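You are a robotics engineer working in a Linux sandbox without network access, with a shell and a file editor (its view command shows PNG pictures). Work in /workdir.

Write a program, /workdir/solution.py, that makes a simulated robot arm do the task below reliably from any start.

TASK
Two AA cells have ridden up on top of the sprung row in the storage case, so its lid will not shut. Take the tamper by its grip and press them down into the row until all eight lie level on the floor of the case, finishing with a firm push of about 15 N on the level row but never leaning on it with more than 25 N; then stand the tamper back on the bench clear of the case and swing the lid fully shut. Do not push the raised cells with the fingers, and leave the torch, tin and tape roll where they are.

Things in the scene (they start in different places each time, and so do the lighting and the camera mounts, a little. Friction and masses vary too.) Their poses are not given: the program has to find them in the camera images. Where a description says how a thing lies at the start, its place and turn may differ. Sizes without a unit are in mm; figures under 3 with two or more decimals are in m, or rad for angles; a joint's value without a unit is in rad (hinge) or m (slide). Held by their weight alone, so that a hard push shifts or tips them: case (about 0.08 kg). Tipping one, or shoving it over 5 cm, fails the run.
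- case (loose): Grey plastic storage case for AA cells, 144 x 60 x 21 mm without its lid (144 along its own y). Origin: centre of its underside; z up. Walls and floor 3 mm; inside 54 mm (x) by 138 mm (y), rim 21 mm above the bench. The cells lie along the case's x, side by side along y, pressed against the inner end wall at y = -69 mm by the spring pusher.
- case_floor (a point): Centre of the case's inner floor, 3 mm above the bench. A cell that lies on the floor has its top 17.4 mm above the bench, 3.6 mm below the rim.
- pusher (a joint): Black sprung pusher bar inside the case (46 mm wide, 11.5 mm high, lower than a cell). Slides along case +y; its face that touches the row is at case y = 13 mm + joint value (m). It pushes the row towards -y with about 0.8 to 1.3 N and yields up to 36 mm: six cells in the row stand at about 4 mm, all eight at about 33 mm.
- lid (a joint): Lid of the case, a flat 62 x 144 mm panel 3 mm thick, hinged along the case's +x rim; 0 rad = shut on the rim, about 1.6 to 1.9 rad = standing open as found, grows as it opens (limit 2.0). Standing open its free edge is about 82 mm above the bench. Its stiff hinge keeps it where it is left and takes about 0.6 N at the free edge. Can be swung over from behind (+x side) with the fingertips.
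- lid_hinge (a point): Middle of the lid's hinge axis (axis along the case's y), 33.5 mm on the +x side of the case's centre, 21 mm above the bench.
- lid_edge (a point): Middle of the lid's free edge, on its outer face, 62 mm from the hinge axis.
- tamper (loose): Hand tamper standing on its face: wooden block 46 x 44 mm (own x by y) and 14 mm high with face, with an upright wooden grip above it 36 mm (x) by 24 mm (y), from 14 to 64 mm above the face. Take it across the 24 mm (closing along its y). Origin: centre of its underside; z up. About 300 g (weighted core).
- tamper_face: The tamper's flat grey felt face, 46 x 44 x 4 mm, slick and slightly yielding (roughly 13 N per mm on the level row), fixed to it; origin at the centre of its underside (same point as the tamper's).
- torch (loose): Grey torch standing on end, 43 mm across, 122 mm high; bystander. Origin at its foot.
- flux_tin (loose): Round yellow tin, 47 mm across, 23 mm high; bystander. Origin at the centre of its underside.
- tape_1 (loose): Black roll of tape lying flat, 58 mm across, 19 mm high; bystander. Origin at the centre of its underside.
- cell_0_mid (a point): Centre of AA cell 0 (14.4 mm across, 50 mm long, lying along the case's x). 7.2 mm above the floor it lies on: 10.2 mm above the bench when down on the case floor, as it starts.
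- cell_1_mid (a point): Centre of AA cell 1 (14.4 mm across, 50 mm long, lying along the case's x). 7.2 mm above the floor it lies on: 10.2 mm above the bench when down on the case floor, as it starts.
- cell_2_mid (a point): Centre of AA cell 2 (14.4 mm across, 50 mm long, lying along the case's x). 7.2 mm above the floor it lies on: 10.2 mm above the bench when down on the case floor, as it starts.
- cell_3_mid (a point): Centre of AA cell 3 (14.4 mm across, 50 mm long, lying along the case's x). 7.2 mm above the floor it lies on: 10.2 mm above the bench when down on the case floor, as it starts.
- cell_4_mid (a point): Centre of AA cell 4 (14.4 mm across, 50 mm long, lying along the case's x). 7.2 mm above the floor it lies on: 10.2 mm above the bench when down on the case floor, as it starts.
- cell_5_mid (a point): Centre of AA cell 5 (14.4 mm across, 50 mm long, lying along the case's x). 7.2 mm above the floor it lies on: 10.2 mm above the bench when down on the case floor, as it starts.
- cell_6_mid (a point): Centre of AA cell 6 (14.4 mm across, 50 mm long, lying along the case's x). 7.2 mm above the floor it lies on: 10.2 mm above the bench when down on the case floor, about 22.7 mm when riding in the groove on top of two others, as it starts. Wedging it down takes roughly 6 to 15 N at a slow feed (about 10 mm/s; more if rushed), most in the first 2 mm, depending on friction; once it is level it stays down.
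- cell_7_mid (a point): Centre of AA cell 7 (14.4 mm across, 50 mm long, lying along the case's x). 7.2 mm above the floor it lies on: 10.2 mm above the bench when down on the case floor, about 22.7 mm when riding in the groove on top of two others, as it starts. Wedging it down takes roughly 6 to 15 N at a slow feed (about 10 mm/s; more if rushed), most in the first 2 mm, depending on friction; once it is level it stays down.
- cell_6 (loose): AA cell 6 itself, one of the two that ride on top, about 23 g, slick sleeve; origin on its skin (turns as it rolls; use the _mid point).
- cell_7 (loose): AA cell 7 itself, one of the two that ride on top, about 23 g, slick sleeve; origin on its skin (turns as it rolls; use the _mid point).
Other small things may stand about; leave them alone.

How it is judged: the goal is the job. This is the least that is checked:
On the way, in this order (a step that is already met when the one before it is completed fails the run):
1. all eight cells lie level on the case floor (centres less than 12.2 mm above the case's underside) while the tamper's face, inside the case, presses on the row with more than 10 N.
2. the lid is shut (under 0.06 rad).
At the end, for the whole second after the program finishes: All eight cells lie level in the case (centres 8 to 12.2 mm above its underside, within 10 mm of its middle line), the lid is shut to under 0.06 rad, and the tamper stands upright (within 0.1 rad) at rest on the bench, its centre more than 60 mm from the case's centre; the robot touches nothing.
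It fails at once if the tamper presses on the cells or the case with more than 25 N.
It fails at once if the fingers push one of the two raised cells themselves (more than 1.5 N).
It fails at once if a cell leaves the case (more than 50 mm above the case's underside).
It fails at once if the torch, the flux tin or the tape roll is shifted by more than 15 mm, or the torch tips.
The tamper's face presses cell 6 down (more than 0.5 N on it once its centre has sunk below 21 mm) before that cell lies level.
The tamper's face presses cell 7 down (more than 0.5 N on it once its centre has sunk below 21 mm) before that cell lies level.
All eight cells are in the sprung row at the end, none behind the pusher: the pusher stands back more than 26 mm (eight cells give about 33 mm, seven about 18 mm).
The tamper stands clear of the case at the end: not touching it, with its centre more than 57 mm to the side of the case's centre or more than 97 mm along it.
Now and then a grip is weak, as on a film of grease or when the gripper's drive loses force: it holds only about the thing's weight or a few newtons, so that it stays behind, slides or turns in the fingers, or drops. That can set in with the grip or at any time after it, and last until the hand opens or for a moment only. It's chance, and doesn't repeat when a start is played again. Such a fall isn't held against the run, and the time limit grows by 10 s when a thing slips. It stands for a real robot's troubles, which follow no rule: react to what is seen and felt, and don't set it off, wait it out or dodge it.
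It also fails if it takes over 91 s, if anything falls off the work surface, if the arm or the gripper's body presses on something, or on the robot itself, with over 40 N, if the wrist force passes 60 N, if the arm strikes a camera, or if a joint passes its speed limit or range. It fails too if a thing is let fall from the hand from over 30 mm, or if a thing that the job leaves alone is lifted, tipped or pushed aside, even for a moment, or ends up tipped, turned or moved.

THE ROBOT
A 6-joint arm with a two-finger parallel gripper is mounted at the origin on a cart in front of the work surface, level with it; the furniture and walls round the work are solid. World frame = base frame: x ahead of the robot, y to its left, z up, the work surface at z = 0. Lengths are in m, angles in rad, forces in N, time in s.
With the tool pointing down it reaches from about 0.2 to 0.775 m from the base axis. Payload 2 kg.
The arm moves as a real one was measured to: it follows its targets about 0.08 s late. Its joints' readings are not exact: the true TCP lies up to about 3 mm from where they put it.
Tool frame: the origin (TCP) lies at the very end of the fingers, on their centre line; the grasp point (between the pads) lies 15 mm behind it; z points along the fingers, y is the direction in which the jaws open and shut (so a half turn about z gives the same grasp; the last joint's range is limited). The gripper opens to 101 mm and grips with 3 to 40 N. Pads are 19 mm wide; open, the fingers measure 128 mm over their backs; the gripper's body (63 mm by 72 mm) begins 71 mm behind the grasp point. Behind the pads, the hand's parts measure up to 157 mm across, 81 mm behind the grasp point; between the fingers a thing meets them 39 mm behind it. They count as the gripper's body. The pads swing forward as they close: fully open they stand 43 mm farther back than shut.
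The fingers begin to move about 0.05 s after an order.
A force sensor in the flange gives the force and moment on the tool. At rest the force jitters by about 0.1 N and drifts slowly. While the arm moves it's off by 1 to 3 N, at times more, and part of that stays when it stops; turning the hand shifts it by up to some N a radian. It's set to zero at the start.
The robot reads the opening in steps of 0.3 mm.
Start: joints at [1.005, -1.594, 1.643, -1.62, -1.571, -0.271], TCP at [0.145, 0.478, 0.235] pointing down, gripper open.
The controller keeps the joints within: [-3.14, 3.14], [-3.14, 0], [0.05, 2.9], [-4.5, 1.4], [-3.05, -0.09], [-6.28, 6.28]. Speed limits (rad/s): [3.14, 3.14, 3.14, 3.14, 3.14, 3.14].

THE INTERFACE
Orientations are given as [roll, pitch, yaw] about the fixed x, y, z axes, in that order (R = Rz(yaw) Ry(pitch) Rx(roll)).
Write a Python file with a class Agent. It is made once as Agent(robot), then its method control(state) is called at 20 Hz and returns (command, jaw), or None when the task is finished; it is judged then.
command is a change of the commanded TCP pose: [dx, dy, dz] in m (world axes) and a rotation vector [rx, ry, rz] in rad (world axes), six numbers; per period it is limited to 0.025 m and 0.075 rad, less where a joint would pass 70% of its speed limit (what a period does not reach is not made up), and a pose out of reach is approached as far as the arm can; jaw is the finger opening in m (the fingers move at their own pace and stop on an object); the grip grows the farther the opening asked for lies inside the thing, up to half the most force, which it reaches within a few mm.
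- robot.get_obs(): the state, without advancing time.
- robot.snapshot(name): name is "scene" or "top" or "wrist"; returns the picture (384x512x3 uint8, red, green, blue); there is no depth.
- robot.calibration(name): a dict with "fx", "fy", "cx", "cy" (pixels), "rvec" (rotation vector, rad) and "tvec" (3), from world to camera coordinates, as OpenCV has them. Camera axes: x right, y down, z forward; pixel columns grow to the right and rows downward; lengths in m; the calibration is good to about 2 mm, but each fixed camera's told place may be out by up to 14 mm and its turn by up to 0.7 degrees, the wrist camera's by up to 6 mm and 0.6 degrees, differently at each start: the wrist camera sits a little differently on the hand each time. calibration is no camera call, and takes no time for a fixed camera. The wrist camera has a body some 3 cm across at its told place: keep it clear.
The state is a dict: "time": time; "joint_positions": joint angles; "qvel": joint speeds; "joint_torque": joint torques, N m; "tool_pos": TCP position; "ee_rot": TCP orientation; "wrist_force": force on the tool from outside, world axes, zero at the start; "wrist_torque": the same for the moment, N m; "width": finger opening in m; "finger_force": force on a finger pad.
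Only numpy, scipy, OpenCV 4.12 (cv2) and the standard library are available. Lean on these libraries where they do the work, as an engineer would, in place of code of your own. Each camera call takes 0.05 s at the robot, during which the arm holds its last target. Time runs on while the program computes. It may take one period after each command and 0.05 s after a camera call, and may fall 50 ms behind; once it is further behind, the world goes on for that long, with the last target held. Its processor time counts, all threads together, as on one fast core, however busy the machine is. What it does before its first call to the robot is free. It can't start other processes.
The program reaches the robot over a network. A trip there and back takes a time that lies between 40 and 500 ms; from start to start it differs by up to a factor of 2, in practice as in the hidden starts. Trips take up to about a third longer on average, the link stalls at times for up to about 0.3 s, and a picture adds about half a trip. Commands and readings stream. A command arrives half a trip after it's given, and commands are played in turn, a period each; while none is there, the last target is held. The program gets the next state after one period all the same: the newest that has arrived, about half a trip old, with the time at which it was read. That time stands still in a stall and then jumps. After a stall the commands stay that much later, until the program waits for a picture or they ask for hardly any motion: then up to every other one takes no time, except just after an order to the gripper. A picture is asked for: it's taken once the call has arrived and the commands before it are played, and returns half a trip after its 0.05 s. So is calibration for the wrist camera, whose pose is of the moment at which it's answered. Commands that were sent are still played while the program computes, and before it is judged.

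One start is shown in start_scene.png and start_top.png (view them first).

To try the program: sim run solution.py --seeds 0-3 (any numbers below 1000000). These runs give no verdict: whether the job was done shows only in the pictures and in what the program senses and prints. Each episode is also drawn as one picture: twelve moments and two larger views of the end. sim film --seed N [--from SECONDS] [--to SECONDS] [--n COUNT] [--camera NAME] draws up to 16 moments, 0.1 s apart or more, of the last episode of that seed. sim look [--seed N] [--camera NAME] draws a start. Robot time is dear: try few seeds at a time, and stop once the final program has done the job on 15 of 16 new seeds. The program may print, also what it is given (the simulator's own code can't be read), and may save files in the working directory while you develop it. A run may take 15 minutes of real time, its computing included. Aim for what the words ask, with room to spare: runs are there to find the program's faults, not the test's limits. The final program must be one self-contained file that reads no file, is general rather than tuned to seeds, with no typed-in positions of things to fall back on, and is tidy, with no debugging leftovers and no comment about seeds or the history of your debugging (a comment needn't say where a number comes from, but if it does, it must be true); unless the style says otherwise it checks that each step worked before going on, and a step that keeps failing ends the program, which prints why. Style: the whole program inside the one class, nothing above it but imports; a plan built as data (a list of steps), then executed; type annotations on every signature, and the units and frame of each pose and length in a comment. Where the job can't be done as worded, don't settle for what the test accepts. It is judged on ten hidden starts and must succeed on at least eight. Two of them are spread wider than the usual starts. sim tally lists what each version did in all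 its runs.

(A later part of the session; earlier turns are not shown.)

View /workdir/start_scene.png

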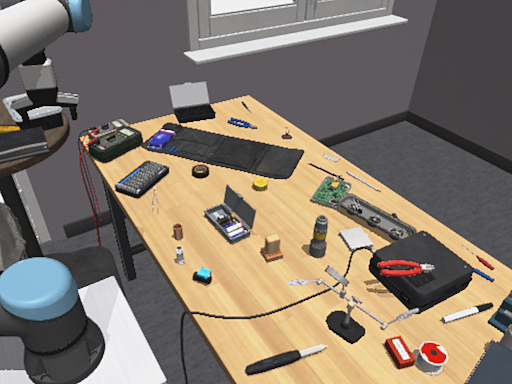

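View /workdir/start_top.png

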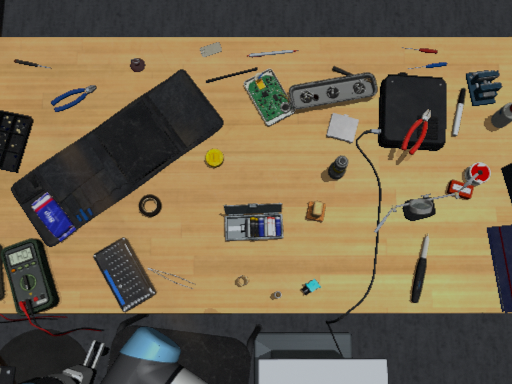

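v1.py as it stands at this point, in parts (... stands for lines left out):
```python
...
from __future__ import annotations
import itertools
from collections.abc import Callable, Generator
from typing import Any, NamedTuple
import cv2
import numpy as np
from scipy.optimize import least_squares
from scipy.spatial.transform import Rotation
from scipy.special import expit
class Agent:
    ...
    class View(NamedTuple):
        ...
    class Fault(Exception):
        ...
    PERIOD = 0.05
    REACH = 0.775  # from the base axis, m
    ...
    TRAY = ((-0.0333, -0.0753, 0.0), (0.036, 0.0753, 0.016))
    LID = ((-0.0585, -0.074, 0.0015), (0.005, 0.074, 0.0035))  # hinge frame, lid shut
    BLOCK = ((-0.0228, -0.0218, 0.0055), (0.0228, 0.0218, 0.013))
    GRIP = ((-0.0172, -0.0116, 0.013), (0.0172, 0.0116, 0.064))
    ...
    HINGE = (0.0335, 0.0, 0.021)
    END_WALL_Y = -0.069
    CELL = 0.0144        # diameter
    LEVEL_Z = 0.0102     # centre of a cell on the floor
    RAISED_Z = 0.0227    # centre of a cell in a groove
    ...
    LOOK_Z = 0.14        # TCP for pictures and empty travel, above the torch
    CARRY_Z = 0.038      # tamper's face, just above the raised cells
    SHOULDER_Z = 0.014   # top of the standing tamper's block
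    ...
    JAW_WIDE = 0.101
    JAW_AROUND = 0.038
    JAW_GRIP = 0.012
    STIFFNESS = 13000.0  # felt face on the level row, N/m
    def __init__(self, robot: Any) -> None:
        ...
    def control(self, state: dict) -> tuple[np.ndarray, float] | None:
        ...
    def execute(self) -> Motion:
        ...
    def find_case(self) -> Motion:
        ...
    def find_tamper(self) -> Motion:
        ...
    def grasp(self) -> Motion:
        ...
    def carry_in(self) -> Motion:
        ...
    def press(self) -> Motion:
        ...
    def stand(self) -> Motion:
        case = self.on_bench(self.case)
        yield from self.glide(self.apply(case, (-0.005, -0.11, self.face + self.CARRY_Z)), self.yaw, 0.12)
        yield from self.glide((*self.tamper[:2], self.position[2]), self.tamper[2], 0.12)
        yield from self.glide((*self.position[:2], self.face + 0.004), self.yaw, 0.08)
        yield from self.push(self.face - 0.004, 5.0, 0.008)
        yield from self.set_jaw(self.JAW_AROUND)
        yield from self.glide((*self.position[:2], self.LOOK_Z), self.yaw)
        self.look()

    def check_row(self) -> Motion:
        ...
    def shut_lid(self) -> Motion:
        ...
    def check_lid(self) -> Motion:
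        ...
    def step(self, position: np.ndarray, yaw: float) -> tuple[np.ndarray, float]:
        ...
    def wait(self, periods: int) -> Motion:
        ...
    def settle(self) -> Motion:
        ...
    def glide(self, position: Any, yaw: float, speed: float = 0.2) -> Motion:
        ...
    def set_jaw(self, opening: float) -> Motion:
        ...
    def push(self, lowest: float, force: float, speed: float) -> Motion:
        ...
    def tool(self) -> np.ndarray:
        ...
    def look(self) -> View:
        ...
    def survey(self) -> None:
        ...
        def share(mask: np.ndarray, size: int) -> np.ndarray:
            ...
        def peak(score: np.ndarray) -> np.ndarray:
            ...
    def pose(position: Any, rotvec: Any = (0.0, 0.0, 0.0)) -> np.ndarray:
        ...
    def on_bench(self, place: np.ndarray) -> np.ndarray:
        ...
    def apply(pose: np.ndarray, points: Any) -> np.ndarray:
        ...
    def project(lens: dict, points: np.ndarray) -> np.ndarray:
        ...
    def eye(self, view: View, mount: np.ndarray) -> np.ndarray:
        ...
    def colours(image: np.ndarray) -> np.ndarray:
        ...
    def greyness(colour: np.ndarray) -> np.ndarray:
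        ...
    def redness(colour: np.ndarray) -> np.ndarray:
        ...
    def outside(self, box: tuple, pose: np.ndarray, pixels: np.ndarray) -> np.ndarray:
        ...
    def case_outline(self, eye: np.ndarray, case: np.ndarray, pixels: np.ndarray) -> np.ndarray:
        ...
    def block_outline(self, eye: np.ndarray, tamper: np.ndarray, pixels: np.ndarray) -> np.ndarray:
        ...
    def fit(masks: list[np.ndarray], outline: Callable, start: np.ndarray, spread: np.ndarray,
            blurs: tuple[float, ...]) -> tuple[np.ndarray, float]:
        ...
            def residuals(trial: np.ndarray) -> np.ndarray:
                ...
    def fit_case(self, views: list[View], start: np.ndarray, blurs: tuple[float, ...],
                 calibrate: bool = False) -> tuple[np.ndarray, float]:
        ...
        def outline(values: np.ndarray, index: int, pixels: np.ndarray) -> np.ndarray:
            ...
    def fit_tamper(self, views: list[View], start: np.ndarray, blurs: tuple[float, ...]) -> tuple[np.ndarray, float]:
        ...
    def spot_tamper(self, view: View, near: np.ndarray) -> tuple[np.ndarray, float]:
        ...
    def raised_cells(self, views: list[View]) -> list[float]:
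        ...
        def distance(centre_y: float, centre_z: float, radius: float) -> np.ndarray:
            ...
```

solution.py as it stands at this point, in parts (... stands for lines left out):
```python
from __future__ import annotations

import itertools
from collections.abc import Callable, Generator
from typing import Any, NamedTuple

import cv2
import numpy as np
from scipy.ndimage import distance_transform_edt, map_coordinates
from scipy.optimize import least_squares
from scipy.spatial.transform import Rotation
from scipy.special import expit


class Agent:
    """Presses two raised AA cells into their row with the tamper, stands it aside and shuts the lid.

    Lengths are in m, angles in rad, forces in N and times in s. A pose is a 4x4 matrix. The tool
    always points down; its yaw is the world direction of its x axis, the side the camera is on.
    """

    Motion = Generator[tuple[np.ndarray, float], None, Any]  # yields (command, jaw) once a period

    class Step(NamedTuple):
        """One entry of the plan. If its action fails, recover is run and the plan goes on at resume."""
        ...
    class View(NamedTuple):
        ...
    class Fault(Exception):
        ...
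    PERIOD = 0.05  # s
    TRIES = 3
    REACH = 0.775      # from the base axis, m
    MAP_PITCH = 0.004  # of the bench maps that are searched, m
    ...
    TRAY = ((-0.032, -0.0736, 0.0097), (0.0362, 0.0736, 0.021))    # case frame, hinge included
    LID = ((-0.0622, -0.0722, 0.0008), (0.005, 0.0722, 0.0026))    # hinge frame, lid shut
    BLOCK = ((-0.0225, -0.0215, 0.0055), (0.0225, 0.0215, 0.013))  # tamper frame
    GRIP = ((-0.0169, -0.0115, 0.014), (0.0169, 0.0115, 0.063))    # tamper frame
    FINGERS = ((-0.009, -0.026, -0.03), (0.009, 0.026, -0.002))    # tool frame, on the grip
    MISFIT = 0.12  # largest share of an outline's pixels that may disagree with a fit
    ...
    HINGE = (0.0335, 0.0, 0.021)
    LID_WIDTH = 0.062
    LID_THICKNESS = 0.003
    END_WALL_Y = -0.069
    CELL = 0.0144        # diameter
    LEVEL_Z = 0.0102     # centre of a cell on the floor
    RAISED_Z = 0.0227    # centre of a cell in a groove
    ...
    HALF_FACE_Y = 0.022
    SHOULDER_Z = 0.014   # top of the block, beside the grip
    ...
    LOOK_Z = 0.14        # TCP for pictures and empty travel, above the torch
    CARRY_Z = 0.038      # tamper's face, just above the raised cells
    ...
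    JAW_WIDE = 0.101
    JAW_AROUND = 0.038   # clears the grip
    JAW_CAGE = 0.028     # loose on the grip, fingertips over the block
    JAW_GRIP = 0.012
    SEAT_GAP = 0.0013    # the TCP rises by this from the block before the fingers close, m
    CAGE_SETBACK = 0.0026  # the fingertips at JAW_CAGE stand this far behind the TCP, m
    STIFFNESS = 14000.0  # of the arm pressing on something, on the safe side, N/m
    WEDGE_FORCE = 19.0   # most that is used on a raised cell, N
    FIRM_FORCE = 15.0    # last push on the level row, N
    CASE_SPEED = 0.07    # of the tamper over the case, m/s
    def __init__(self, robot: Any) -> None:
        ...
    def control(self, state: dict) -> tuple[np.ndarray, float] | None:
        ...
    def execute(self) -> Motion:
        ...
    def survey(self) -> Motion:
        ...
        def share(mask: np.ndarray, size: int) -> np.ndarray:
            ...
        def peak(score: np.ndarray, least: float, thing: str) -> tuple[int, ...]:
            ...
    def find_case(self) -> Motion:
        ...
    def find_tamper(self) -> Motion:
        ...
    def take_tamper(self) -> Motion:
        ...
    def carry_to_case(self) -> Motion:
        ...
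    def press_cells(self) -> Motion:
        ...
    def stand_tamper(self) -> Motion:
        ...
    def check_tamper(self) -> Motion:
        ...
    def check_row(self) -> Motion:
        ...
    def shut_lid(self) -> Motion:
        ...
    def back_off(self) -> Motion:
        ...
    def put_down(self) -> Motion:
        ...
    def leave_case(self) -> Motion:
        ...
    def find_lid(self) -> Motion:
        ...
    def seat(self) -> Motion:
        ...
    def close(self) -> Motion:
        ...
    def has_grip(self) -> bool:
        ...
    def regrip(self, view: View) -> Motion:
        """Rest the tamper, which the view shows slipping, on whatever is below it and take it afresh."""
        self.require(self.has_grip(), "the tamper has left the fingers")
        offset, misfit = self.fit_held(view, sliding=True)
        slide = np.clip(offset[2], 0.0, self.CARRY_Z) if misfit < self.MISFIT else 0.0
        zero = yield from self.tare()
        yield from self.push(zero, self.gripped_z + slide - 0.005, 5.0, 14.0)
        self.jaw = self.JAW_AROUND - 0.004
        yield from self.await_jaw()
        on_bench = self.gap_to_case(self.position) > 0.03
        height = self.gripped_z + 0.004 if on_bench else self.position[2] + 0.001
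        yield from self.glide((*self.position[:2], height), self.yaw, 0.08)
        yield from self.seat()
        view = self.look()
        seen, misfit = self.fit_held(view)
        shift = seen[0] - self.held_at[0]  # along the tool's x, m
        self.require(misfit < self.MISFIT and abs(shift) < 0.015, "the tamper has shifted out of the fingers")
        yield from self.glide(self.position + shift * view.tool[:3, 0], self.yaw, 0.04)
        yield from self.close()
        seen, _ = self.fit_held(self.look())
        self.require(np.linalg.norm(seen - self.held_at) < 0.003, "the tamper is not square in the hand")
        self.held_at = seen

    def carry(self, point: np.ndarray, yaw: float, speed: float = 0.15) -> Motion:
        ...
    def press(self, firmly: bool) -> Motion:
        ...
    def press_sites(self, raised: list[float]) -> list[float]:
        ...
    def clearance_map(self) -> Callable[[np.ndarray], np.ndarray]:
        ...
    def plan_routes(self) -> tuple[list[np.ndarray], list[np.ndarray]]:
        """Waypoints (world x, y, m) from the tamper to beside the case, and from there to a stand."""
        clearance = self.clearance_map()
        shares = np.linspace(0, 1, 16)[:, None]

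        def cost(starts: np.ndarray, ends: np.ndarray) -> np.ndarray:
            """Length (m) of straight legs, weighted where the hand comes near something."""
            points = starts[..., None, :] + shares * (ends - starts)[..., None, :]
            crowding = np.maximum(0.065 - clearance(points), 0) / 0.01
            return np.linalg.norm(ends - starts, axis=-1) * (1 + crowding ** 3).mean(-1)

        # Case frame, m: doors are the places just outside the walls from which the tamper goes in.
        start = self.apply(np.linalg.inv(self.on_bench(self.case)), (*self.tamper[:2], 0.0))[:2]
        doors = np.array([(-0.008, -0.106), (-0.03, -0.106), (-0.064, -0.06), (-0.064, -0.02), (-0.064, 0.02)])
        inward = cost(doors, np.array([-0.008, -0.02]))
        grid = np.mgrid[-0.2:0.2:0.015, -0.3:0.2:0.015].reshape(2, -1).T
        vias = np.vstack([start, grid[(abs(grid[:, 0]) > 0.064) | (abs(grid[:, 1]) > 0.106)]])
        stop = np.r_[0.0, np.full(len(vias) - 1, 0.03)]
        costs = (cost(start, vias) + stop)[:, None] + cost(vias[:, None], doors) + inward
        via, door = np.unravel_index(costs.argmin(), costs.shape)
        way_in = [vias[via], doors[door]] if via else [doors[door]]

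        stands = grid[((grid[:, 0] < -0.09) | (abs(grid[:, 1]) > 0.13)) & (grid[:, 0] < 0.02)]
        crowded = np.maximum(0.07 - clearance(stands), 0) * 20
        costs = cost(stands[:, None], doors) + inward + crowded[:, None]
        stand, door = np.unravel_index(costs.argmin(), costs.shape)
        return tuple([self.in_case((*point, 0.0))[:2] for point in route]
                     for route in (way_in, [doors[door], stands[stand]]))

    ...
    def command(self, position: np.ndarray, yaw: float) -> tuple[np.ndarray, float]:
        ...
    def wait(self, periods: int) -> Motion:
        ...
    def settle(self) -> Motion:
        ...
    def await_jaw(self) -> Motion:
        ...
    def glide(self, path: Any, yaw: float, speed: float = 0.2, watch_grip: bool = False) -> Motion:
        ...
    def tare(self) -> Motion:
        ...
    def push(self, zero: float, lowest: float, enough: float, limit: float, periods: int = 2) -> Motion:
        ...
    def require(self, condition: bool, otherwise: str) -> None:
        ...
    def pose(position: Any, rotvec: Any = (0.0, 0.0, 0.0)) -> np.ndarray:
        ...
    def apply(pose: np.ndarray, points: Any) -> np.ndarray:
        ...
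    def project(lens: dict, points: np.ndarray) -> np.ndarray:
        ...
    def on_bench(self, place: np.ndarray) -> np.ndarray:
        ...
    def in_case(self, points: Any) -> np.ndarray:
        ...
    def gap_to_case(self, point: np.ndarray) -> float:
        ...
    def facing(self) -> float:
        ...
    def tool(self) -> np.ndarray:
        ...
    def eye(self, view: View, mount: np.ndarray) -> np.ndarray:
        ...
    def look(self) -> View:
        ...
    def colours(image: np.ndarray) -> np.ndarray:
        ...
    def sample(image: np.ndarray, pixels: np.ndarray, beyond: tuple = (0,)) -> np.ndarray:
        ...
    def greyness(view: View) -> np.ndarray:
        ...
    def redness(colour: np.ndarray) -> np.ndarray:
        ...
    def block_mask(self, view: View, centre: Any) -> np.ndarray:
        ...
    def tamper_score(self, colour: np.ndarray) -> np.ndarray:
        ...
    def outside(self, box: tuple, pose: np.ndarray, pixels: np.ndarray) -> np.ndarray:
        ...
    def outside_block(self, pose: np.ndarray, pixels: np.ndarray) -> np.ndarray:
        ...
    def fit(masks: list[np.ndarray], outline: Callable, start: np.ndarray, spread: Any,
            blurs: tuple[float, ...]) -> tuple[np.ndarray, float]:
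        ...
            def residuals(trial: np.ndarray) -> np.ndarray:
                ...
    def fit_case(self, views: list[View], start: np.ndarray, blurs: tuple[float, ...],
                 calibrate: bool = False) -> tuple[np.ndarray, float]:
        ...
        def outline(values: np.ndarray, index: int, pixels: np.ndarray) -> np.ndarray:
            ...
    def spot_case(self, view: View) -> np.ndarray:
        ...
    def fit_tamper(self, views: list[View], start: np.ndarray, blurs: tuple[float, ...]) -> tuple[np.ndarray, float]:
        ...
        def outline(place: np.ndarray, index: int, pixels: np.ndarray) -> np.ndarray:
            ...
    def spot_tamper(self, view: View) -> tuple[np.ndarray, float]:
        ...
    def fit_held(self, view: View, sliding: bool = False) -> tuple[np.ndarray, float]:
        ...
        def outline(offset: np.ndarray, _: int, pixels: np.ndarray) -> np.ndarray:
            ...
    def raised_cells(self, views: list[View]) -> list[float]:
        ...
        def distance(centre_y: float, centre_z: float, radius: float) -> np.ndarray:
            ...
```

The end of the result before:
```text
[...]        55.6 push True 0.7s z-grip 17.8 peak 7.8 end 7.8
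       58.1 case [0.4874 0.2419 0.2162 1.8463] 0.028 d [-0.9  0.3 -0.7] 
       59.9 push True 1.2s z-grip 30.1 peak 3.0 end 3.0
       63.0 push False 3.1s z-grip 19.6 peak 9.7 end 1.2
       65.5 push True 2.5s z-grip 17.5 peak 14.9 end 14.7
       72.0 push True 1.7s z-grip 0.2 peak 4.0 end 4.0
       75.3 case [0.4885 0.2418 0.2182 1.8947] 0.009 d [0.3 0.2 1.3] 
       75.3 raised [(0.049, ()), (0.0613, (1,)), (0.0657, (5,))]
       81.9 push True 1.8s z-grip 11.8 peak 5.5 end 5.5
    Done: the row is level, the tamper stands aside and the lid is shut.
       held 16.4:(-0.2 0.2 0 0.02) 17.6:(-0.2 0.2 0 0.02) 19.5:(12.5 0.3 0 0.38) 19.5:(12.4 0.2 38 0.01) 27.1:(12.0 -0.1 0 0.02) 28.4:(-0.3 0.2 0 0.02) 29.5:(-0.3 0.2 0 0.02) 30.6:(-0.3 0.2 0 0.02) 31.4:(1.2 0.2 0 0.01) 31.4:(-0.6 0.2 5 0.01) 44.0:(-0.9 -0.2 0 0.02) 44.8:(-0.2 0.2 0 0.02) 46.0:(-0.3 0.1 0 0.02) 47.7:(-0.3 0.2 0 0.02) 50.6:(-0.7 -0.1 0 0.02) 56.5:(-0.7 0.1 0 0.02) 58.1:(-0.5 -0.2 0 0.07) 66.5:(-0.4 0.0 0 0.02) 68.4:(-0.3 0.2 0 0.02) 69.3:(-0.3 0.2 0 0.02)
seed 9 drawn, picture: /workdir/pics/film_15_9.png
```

```bash
cd /workdir; python3 - <<'E'
import pickle,numpy as np
np.set_printoptions(precision=2,suppress=True,linewidth=200)
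L=pickle.load(open('d/r9.pkl','rb'))['log']
m=L[(L[:,0]>29.4)&(L[:,0]<31.5)]; print(np.c_[m[:,0],m[:,1:4]*1e3,m[:,6],m[:,7]*1e3,m[:,8],m[:,13]*1e3])
s=open('solution.py').read()
s=s.replace('''if misfit < self.MISFIT else 0.0
        zero = yield from self.tare()
''','''if misfit < self.MISFIT else 0.0
        on_bench = self.gap_to_case(self.position) > 0.03
        if on_bench and misfit < self.MISFIT:
            height = min(self.position[2], self.gripped_z + slide + 0.006)
            yield from self.glide((*self.position[:2], height), self.yaw, 0.05)
        zero = yield from self.tare()
''').replace('''        on_bench = self.gap_to_case(self.position) > 0.03
        height = self.gripped_z + 0.004 if''','''        height = self.gripped_z + 0.004 if''')
open('solution.py','w').write(s)
E
sed -n 100,480p solution.py
```

```text
[[ 29.58 498.45 -19.23  50.86  -3.96  23.57  18.13  12.  ]
 [ 29.62 498.45 -19.23  50.86  -3.82  23.57  18.13  12.  ]
 [ 29.68 498.47 -19.19  50.86  -3.89  23.57  18.13  12.  ]
 [ 29.71 498.58 -19.08  50.86  -3.84  23.57  18.13  12.  ]
 [ 29.77 499.7  -18.32  50.85  -3.82  23.57  18.13  12.  ]
 [ 29.84 503.89 -15.45  50.87  -3.28  23.57  18.13  12.  ]
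 [ 29.89 508.16 -12.51  50.92  -3.39  23.57  18.13  12.  ]
 [ 29.92 510.6  -10.82  50.93  -2.81  23.57  18.13  12.  ]
 [ 29.99 516.4   -6.73  50.9   -3.46  23.57  18.13  12.  ]
 [ 30.03 519.74  -4.33  50.85  -3.88  23.57  18.13  12.  ]
 [ 30.07 522.86  -2.16  50.86  -3.14  23.57  18.13  12.  ]
 [ 30.14 529.42   2.4   50.89  -3.44  23.57  18.13  12.  ]
 [ 30.18 531.64   3.97  50.87  -3.35  23.57  18.13  12.  ]
 [ 30.24 534.15   5.78  50.88  -3.51  23.57  18.13  12.  ]
 [ 30.27 534.57   6.1   50.83  -3.77  23.57  18.13  12.  ]
 [ 30.33 534.77   6.26  50.8   -4.01  23.57  18.13  12.  ]
 [ 30.65 534.79   6.24  50.84  -3.85  23.57  18.13  12.  ]
 [ 30.68 534.8    6.23  50.84  -3.81  23.57  18.13  12.  ]
 [ 30.74 534.79   6.25  50.85  -3.8   23.57  18.13  12.  ]
 [ 30.8  534.69   6.49  50.84  -3.74  23.57  18.13  12.  ]
 [ 30.85 534.46   7.02  50.84  -3.68  23.57  18.13  12.  ]
 [ 30.9  533.96   8.3   50.89  -3.55  23.57  24.53  12.  ]
 [ 30.94 533.14  10.05  50.8   -4.25  23.57  24.35  12.  ]
 [ 30.99 531.93  12.83  50.77  -4.27  23.57  24.36  12.  ]
 [ 31.03 530.75  15.68  50.8   -4.48  23.57  24.35  12.  ]
 [ 31.09 529.2   19.53  50.88  -3.31  23.57  24.35  12.  ]
 [ 31.13 528.69  20.68  50.87  -3.59  23.57  24.35  12.  ]
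 [ 31.19 528.53  21.06  50.88  -3.67  23.57  24.35  12.  ]
 [ 31.48 528.51  21.04  50.85  -3.73  23.57  24.35  12.  ]]
        self.gripped_z = 0.0                # TCP height (world frame, m) with the held tamper on the bench
        self.held_at = np.zeros(3)          # offset at which the well-held tamper is seen (tool frame, m)
        self.route: list[np.ndarray] = []   # x, y (world frame, m) from beside the case to the stand

        step = self.Step
        self.plan = [
            step("survey", self.survey, self.back_off, "survey"),
            step("find case", self.find_case, self.back_off, "find case"),
            step("find tamper", self.find_tamper, self.back_off, "find tamper"),
            step("take tamper", self.take_tamper, self.back_off, "find tamper"),
            step("carry to case", self.carry_to_case, self.put_down, "find tamper"),
            step("press cells", self.press_cells, self.leave_case, "find case"),
            step("stand tamper", self.stand_tamper, self.put_down, "check tamper"),
            step("check tamper", self.check_tamper, self.back_off, "find tamper"),
            step("check row", self.check_row, self.back_off, "find case"),
            step("shut lid", self.shut_lid, self.find_lid, "shut lid"),
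        ]
        self.program = self.execute()

    def control(self, state: dict) -> tuple[np.ndarray, float] | None:
        """The next command and finger opening, or None at the end."""
        self.state = state
        return next(self.program, None)

    def execute(self) -> Motion:
        """Run the plan; a step that fails TRIES times ends it."""
        names = [step.name for step in self.plan]
        failures = dict.fromkeys(names, 0)
        index = 0
        while index < len(self.plan):
            step = self.plan[index]
            try:
                yield from step.action()
                index += 1
            except self.Fault as fault:
                failures[step.name] += 1
                print(f"{self.state['time']:.1f} s: '{step.name}' failed: {fault}")
                try:
                    yield from step.recover()
                except self.Fault as second:
                    print(f"Giving up: no way back from '{step.name}': {second}")
                    return
                if failures[step.name] == self.TRIES:
                    print(f"Giving up: '{step.name}' failed {self.TRIES} times: {fault}")
                    return
                index = names.index(step.resume)
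        print("Done: the row is level, the tamper stands aside and the lid is shut.")

    # ------------------------------------------------------------------- steps

    def survey(self) -> Motion:
        """Rough places of the case and the tamper from the top camera."""
        yield from self.wait(1)
        image, lens = self.robot.snapshot("top"), self.robot.calibration("top")
        pitch = self.MAP_PITCH
        ground = np.dstack(np.meshgrid(np.arange(0.15, 0.85, pitch), np.arange(-0.7, 0.7, pitch), [0.015],
                                       indexing="ij"))  # world frame, m
        pixels = self.project(lens, self.apply(self.pose(lens["tvec"], lens["rvec"]), ground))
        colour = self.sample(self.colours(image), pixels, (-1, -1, 0))
        red, yellow, _ = cv2.split(colour)
        in_reach = np.linalg.norm(ground, axis=2) < self.REACH

        def share(mask: np.ndarray, size: int) -> np.ndarray:
            return cv2.blur(mask.astype(np.float32), (size, size))

        def peak(score: np.ndarray, least: float, thing: str) -> tuple[int, ...]:
            score = cv2.GaussianBlur(score * in_reach, (0, 0), 1.3)
            self.require(score.max() > least, f"no {thing} in the top picture")
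            return np.unravel_index(score.argmax(), score.shape)

        # The case: a grey oblong with bench all round it, holding blue cells and red or yellow caps.
        grey = cv2.morphologyEx((yellow < -0.2).astype(np.float32), cv2.MORPH_CLOSE, np.ones((5, 5)))
        blue = share((yellow - 1.8 * red < -0.15) * (red < -0.1) * cv2.erode(grey, np.ones((5, 5))), 21)
        caps = share(((red > -0.02) | (yellow > -0.1)) * cv2.erode(grey, np.ones((3, 3))), 23)
        cells = np.minimum(blue / 0.03, 1) * np.minimum(caps / 0.008, 1)
        dx, dy = np.mgrid[-28:29, -28:29] * pitch
        yaws = np.radians(np.arange(-90, 90, 10))
        scores = np.zeros(grey.shape + yaws.shape)
        for index, yaw in enumerate(yaws):
            x, y = abs(dx * np.cos(yaw) + dy * np.sin(yaw)), abs(dy * np.cos(yaw) - dx * np.sin(yaw))
            body = (x < 0.032) & (y < 0.07)
            ring = (x < 0.072) & (y < 0.094) & ((x > 0.054) | (y > 0.08))
            scores[..., index] = cv2.filter2D(grey, -1, body / body.sum() - 1.5 * ring / ring.sum())
        best = peak(scores.max(2) + 0.8 * cells, 0.6, "case")
        self.case = np.r_[ground[best][:2], yaws[scores[best].argmax()], 1.75]
        self.tamper = np.r_[ground[peak(self.tamper_score(colour), 0.005, "tamper")][:2], 0.0]

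    def find_case(self) -> Motion:
        """See the case from three sides, which also calibrates the camera, and find the raised cells."""
        self.jaw = self.JAW_WIDE
        yield from self.glide((*self.case[:2], self.LOOK_Z), self.facing() - 1.4, 0.4)
        views = [self.look()]
        self.case = self.spot_case(views[0])
        for turn in (0.0, 1.4):
            yield from self.glide((*self.case[:2], self.LOOK_Z), self.facing() + turn)
            views.append(self.look())
        self.case, misfit = self.fit_case(views, self.case, (4, 2, 1), calibrate=True)
        self.require(misfit < self.MISFIT, f"the case's outline does not fit ({misfit:.2f})")
        self.sites = self.press_sites(self.raised_cells(views))
        self.views = views

    def find_tamper(self) -> Motion:
        """Find the tamper and end above it, turned for the grasp."""
        yield from self.glide((*self.tamper[:2], self.LOOK_Z), self.yaw, 0.3)
        first = self.look()
        self.tamper, misfit = self.spot_tamper(first)
        if misfit < self.MISFIT:
            self.tamper[2] = self.facing() + (self.tamper[2] - self.facing() + np.pi / 2) % np.pi - np.pi / 2
        else:  # perhaps hidden behind something: try from another side
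            self.tamper[2] = self.facing() + (1.0 if self.yaw < self.facing() else -1.0)
        self.jaw = self.JAW_AROUND
        yield from self.glide((*self.tamper[:2], self.LOOK_Z), self.tamper[2])
        self.require(misfit < self.MISFIT, f"no upright tamper in view ({misfit:.2f})")
        second = self.look()
        self.tamper, misfit = self.fit_tamper([first, second], self.tamper, (2, 1))
        self.require(misfit < self.MISFIT, f"two views of the tamper disagree ({misfit:.2f})")
        self.views += [first, second]

    def take_tamper(self) -> Motion:
        """Grip the tamper with the fingertips just above its block, so that it cannot ride up."""
        yield from self.glide((*self.tamper[:2], 0.018), self.tamper[2], 0.18)
        yield from self.seat()
        self.gripped_z = self.position[2]
        yield from self.close()
        self.held_at, misfit = self.fit_held(self.look())
        self.require(misfit < self.MISFIT and np.linalg.norm(self.held_at) < 0.005,
                     f"the tamper is not square in the hand ({misfit:.2f}, {self.held_at.round(4)} m)")

    def carry_to_case(self) -> Motion:
        """Bring the tamper, low and round whatever stands about, to the side of the case."""
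        way_in, self.route = self.plan_routes()
        yield from self.carry(self.position[:2], self.yaw)
        start_yaw = self.yaw
        for leg, point in enumerate(way_in, 1):
            yield from self.carry(point, start_yaw + (self.facing() - start_yaw) * leg / len(way_in))

    def press_cells(self) -> Motion:
        """Wedge the raised cells down one by one, the one nearer the pusher first; end with the firm push."""
        while self.sites:
            site = (0.0, self.sites[0], 0.0)  # case frame, m
            view = yield from self.carry(self.in_case(site)[:2], self.facing(), self.CASE_SPEED)
            seen, misfit = self.fit_case([view], self.case, (6, 2.5, 1))
            self.require(misfit < 2 * self.MISFIT, f"the case is not under the tamper ({misfit:.2f})")
            if np.linalg.norm(seen[:2] - self.case[:2]) > 0.0025 or abs(seen[2] - self.case[2]) > 0.03:
                self.case[:3] = seen[:3]  # it has been nudged
                yield from self.carry(self.in_case(site)[:2], self.facing(), self.CASE_SPEED)
            yield from self.press(firmly=len(self.sites) == 1)
            self.sites.pop(0)
            yield from self.carry(self.position[:2], self.yaw)

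    def stand_tamper(self) -> Motion:
        """Carry the tamper out of the case and stand it on free bench."""
        yield from self.carry(self.route[0], self.yaw, self.CASE_SPEED)
        yield from self.carry(self.route[1], self.yaw)
        yield from self.glide((*self.position[:2], self.gripped_z + 0.005), self.yaw, 0.08)
        yield from self.put_down()

    def check_tamper(self) -> Motion:
        """See that the tamper stands upright and clear of the case."""
        yield from self.glide((*self.tamper[:2], self.LOOK_Z), self.yaw)
        self.tamper, misfit = self.spot_tamper(self.look())
        self.require(misfit < self.MISFIT, f"the tamper is not seen upright ({misfit:.2f})")
        self.require(self.gap_to_case(self.tamper) > 0.04, "the tamper stands too near the case")

    def check_row(self) -> Motion:
        """See that all eight cells lie in the row."""
        self.jaw = self.JAW_WIDE
        yield from self.glide((*self.case[:2], self.LOOK_Z), self.facing(), 0.3)
        views = [self.look()]
        self.case, misfit = self.fit_case(views, self.case, (4, 2, 1))
        self.require(misfit < self.MISFIT, f"the case's outline does not fit ({misfit:.2f})")
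        self.require(not self.raised_cells(views), "a cell is still raised")

    def shut_lid(self) -> Motion:
        """Swing the lid over from behind with the shut fingertips and feel that it lies on the rim."""
        radius, half_pad = 0.051, 0.0095  # from the hinge to the fingertips' leading edge, and on to the TCP, m
        hinge_x, _, hinge_z = self.HINGE
        error_z = self.gripped_z - self.SEAT_GAP + self.CAGE_SETBACK - self.SHOULDER_Z  # of the TCP's reading, m
        behind = hinge_x + self.LID_WIDTH * max(-np.cos(self.case[3]), 0) + self.LID_THICKNESS + half_pad + 0.008
        # TCP path (case frame, m): in from behind, then round the hinge on the lid's outer face.
        path = [(behind, 0.0, hinge_z + radius + error_z)] + [
            (hinge_x - radius * np.cos(angle) + self.LID_THICKNESS * np.sin(angle) + half_pad, 0.0,
             hinge_z + radius * np.sin(angle) + self.LID_THICKNESS * np.cos(angle) + error_z)
            for angle in np.linspace(np.pi / 2, 0.08, 16)]
        self.jaw = 0.0
        yield from self.glide(self.in_case((behind, 0.0, self.LOOK_Z - 0.01)), self.facing())
        yield from self.await_jaw()
        yield from self.glide(self.in_case(path[0]), self.yaw, 0.15)
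        yield from self.glide(self.in_case(path[1:]), self.yaw, 0.06)
        zero = yield from self.tare()
        shut_z = hinge_z + self.LID_THICKNESS + error_z
        touched = yield from self.push(zero, shut_z - 0.004, 4.5, 11.0)
        height = self.state["tool_pos"][2] - shut_z
        yield from self.glide((*self.position[:2], 0.06), self.yaw, 0.1)
        self.require(touched and abs(height) < 0.0022, f"the lid does not feel shut ({height:+.4f} m)")

    # -------------------------------------------------------------- recoveries

    def back_off(self) -> Motion:
        """Let go and rise straight up."""
        if self.jaw < self.JAW_AROUND:
            self.jaw = self.JAW_AROUND
            yield from self.await_jaw()
        yield from self.glide((*self.position[:2], max(self.position[2], self.LOOK_Z)), self.yaw, 0.25)

    def put_down(self) -> Motion:
        """Lower the tamper, if it is still in the fingers, until it is borne; then let go and rise."""
        if self.jaw == self.JAW_GRIP and self.has_grip():
            zero = yield from self.tare()
            yield from self.push(zero, self.gripped_z - 0.004, 4.0, 12.0)
        if self.position[2] < self.LOOK_Z:
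            self.tamper = np.r_[self.position[:2], self.yaw]
        yield from self.back_off()

    def leave_case(self) -> Motion:
        """Take the tamper out of the case if it can be held, and let go of it."""
        try:
            yield from self.stand_tamper()
        except self.Fault:
            yield from self.put_down()

    def find_lid(self) -> Motion:
        """See again where the case is and how far its lid stands open."""
        yield from self.back_off()
        yield from self.glide((*self.case[:2], self.LOOK_Z), self.facing())
        self.jaw = self.JAW_WIDE
        yield from self.await_jaw()
        views = [self.look()]
        self.case, _ = min((self.fit_case(views, np.r_[self.case[:3], lid], (8, 3, 1)) for lid in (0.3, 1.75)),
                           key=lambda result: result[1])
        self.case[3] = np.clip(self.case[3], 0.0, 2.0)

    # ------------------------------------------------------ handling the tamper

    def seat(self) -> Motion:
        """With the fingers loose round the grip, feel for the block and stop just above it."""
        self.jaw = self.JAW_CAGE
        yield from self.await_jaw()
        zero = yield from self.tare()
        touched = yield from self.push(zero, self.SHOULDER_Z - self.CAGE_SETBACK - 0.006, 3.5, 15.0)
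        self.require(touched, "the fingertips do not find the tamper's block")
        yield from self.glide((*self.position[:2], self.state["tool_pos"][2] + self.SEAT_GAP), self.yaw)

    def close(self) -> Motion:
        """Close the fingers on the grip."""
        self.jaw = self.JAW_GRIP
        yield from self.await_jaw()
        self.require(self.has_grip(), f"the fingers closed to {self.state['width']:.4f} m")

    def has_grip(self) -> bool:
        """Whether the fingers stand as far apart as the grip is thick."""
        return abs(self.state["width"] - 0.024) < 0.004

    def regrip(self, view: View) -> Motion:
        """Rest the tamper, which the view shows slipping, on whatever is below it and take it afresh."""
        self.require(self.has_grip(), "the tamper has left the fingers")
        offset, misfit = self.fit_held(view, sliding=True)
        slide = np.clip(offset[2], 0.0, self.CARRY_Z) if misfit < self.MISFIT else 0.0
        on_bench = self.gap_to_case(self.position) > 0.03
        if on_bench and misfit < self.MISFIT:
            height = min(self.position[2], self.gripped_z + slide + 0.006)
            yield from self.glide((*self.position[:2], height), self.yaw, 0.05)
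        zero = yield from self.tare()
        yield from self.push(zero, self.gripped_z + slide - 0.005, 5.0, 14.0)
        self.jaw = self.JAW_AROUND - 0.004
        yield from self.await_jaw()
        height = self.gripped_z + 0.004 if on_bench else self.position[2] + 0.001
        yield from self.glide((*self.position[:2], height), self.yaw, 0.08)
        yield from self.seat()
        view = self.look()
        seen, misfit = self.fit_held(view)
        shift = seen[0] - self.held_at[0]  # along the tool's x, m
        self.require(misfit < self.MISFIT and abs(shift) < 0.015, "the tamper has shifted out of the fingers")
        yield from self.glide(self.position + shift * view.tool[:3, 0], self.yaw, 0.04)
        yield from self.close()
        seen, _ = self.fit_held(self.look())
        self.require(np.linalg.norm(seen - self.held_at) < 0.003, "the tamper is not square in the hand")
        self.held_at = seen

    def carry(self, point: np.ndarray, yaw: float, speed: float = 0.15) -> Motion:
        """Move the held tamper to CARRY_Z over point (world x, y, m); returns the view from there.

        A change in the grip's feel stops the move. Each stop is checked with a picture, and a
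        tamper that has slipped is taken afresh before going on.
        """
        goal = np.r_[point, self.gripped_z + self.CARRY_Z]
        slips = 0
        while True:
            self.require(self.jaw == self.JAW_GRIP, "the tamper is not in the fingers")
            if self.position[2] < goal[2] - 0.001:
                yield from self.glide((*self.position[:2], goal[2]), self.yaw, 0.09)
            else:
                yield from self.glide(goal, yaw, speed, watch_grip=True)
            view = self.look()
            seen, misfit = self.fit_held(view)
            if (self.has_grip() and self.state["finger_force"] > 10 and misfit < self.MISFIT
                    and np.linalg.norm(seen - self.held_at) < 0.0012):
                if np.linalg.norm(self.position - goal) < 0.001:
                    return view
                continue
            slips += 1
            print(f"{self.state['time']:.1f} s: the tamper slips in the fingers")
            self.require(slips <= self.TRIES, "the tamper keeps slipping")
            yield from self.regrip(view)

    def press(self, firmly: bool) -> Motion:
        """Press the cell under the tamper down and feel that the face has come to the level row."""
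        level_z = self.gripped_z + self.LEVEL_Z + self.CELL / 2  # TCP height with the face on the row, m
        rise = self.RAISED_Z - self.LEVEL_Z
        zero = yield from self.tare()
        yield from self.glide((*self.position[:2], level_z + rise + 0.0045), self.yaw, 0.05)
        lowest = level_z - 0.005
        if (yield from self.push(zero, level_z + rise - 0.003, 3.0, 15.0)):
            level_z = max(level_z, self.state["tool_pos"][2] - rise)
        jammed = yield from self.push(zero, level_z + 0.002, self.WEDGE_FORCE - 1, self.WEDGE_FORCE, 20)
        self.require(not jammed, "the tamper stops short of the level row")
        if firmly:
            borne = yield from self.push(zero, lowest, self.FIRM_FORCE - 1, self.FIRM_FORCE + 0.5, 14)
        else:
            borne = yield from self.push(zero, lowest, 7.0, 13.0)
        height = self.state["tool_pos"][2] - level_z
        self.require(borne and height < 0.002, f"the row does not feel level ({height:+.4f} m)")

    # ---------------------------------------------------------------- planning

    def press_sites(self, raised: list[float]) -> list[float]:
        """y of the tamper for each press, in order, from the raised cells' ascending y (case frame, m)."""
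        limit = -self.END_WALL_Y - self.HALF_FACE_Y - 0.005
        sites = []
        for index, cell in enumerate(raised):
            site = cell + self.CELL / 4  # the cell moves half a diameter towards the pusher as it sinks
            if index:  # keep off the other raised cell
                site = max(site, raised[index - 1] + self.CELL / 2 + self.HALF_FACE_Y + 0.003)
            sites.append(max(site, -limit))
        return sites[::-1] or [self.END_WALL_Y + 4 * self.CELL]

    def clearance_map(self) -> Callable[[np.ndarray], np.ndarray]:
        """A function from case-frame x, y (m) to the distance (m) to the lid, other things or unseen bench."""
        pitch, half = 0.003, 0.54  # m
        axis = np.arange(-half, half, pitch)
        x, y = np.meshgrid(axis, axis, indexing="ij")
        ground = self.in_case(np.dstack([x, y, np.full(x.shape, 0.003)]))
        free, seen = np.zeros(x.shape), np.zeros(x.shape)
        for view in self.views:
            red, yellow, _ = cv2.split(view.colour[:view.clear_rows])
            bench = ((abs(yellow) < 0.1) & (red < 0.08)).astype(np.uint8)
            bench = cv2.erode(cv2.medianBlur(bench, 3), np.ones((5, 5)))
            pixels = self.project(self.lens, self.apply(np.linalg.inv(self.eye(view, self.mount)), ground))
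            votes = self.sample(np.dstack([bench, np.ones_like(bench)]).astype(np.float32), pixels, (0, 0))
            free, seen = free + votes[..., 0], seen + votes[..., 1]
        # A tall thing hides different bench in each view; its foot is what most views agree on.
        empty = free > 0.45 * seen
        empty |= np.linalg.norm(ground[..., :2] - self.tamper[:2], axis=2) < 0.038
        empty |= (abs(x) < 0.046) & (abs(y) < 0.084)
        empty &= ~((x > 0.046) & (x < 0.06) & (abs(y) < 0.072))
        distance = distance_transform_edt(empty) * pitch
        return lambda points: map_coordinates(distance, np.moveaxis((points + half) / pitch, -1, 0), order=1)

    def plan_routes(self) -> tuple[list[np.ndarray], list[np.ndarray]]:
        """Waypoints (world x, y, m) from the tamper to beside the case, and from there to a stand."""
        clearance = self.clearance_map()
        shares = np.linspace(0, 1, 16)[:, None]

        def cost(starts: np.ndarray, ends: np.ndarray) -> np.ndarray:
            """Length (m) of straight legs, weighted where the hand comes near something."""
            points = starts[..., None, :] + shares * (ends - starts)[..., None, :]
            crowding = np.maximum(0.065 - clearance(points), 0) / 0.01
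            return np.linalg.norm(ends - starts, axis=-1) * (1 + crowding ** 3).mean(-1)

        # Case frame, m: doors are the places just outside the walls from which the tamper goes in.
        start = self.apply(np.linalg.inv(self.on_bench(self.case)), (*self.tamper[:2], 0.0))[:2]
        doors = np.array([(-0.008, -0.106), (-0.03, -0.106), (-0.064, -0.06), (-0.064, -0.02), (-0.064, 0.02)])
        inward = cost(doors, np.array([-0.008, -0.02]))
        grid = np.mgrid[-0.2:0.2:0.015, -0.3:0.2:0.015].reshape(2, -1).T
        vias = np.vstack([start, grid[(abs(grid[:, 0]) > 0.064) | (abs(grid[:, 1]) > 0.106)]])
        stop = np.r_[0.0, np.full(len(vias) - 1, 0.03)]
        costs = (cost(start, vias) + stop)[:, None] + cost(vias[:, None], doors) + inward
        via, door = np.unravel_index(costs.argmin(), costs.shape)
        way_in = [vias[via], doors[door]] if via else [doors[door]]

        stands = grid[((grid[:, 0] < -0.09) | (abs(grid[:, 1]) > 0.13)) & (grid[:, 0] < 0.02)]
```

```bash
cd /workdir; python3 - <<'E'
s=open('solution.py').read()
def rep(a,b):
    global s
    assert a in s,a; s=s.replace(a,b)
rep("from typing import","from operator import itemgetter\nfrom typing import")
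rep("key=lambda result: result[1]","key=itemgetter(1)")
rep('''        return lambda points: map_coordinates(distance, np.moveaxis((points + half) / pitch, -1, 0), order=1)
''','''
        def clearance(points: np.ndarray) -> np.ndarray:
            return map_coordinates(distance, np.moveaxis((points + half) / pitch, -1, 0), order=1)

        return clearance
''')
rep("""        empty |= np.linalg.norm(ground[..., :2] - self.tamper[:2], axis=2) < 0.038
        empty |= (abs(x) < 0.046) & (abs(y) < 0.084)
        empty &= ~((x > 0.046) & (x < 0.06) & (abs(y) < 0.072))
""","""        empty |= np.linalg.norm(ground[..., :2] - self.tamper[:2], axis=2) < 0.038  # the tamper itself
        empty |= (abs(x) < 0.046) & (abs(y) < 0.084)                                # the tray, which it passes over
        empty &= ~((x > 0.046) & (x < 0.06) & (abs(y) < 0.072))                     # the open lid
""")
rep("(*self.position[:2], 0.06), self.yaw, 0.1)","(*self.position[:2], self.LOOK_Z), self.yaw)")
rep('''        return tuple([self.in_case((*point, 0.0))[:2] for point in route]
                     for route in (way_in, [doors[door], stands[stand]]))''','''        way_out = [doors[door], stands[stand]]
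        return ([self.in_case((*point, 0.0))[:2] for point in way_in],
                [self.in_case((*point, 0.0))[:2] for point in way_out])''')
rep("        lowest = level_z - 0.005\n","        lowest = level_z - 0.005\n        # Where the cell is first felt tells the row's height, even if the tamper has crept in the fingers.\n")
rep("    Lengths are in m, angles in rad, forces in N and times in s. A pose is a 4x4 matrix. The tool\n    always points down; its yaw is the world direction of its x axis, the side the camera is on.","    Lengths are in m, angles in rad, forces in N and times in s; positions and heights are in the\n    world frame unless a comment names another. A pose is a 4x4 matrix. The tool always points\n    down; its yaw is the world direction of its x axis, the side the camera is on.")
open('solution.py','w').write(s)
E
awk 'length>120' solution.py; sim run solution.py --seeds 1000-1003
```

```text
seed 1000: ran (52.68 s, 0.91 s of it while the program computed)
  peaks (forces smoothed over 0.04 s; joint_speed as a share of its limit): {'wrist_N': 11.81, 'joint_speed': 0.44}
  printed:
    Done: the row is level, the tamper stands aside and the lid is shut.
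seed 1001: ran (53.97 s, 0.78 s of it while the program computed)
  peaks (forces smoothed over 0.04 s; joint_speed as a share of its limit): {'wrist_N': 11.36, 'joint_speed': 0.46}
  printed:
    Done: the row is level, the tamper stands aside and the lid is shut.
seed 1002: ran (55.28 s, 0.72 s of it while the program computed)
  peaks (forces smoothed over 0.04 s; joint_speed as a share of its limit): {'wrist_N': 11.5, 'joint_speed': 0.44}
  printed:
    Done: the row is level, the tamper stands aside and the lid is shut.
seed 1003: ran (52.63 s, 0.88 s of it while the program computed)
  peaks (forces smoothed over 0.04 s; joint_speed as a share of its limit): {'wrist_N': 11.27, 'joint_speed': 0.44}
  printed:
    Done: the row is level, the tamper stands aside and the lid is shut.
seed 1000 drawn, picture: /workdir/pics/film_19_1000.png
seed 1001 drawn, picture: /workdir/pics/film_19_1001.png
seed 1002 drawn, picture: /workdir/pics/film_19_1002.png
seed 1003 drawn, picture: /workdir/pics/film_19_1003.png
4 run
```

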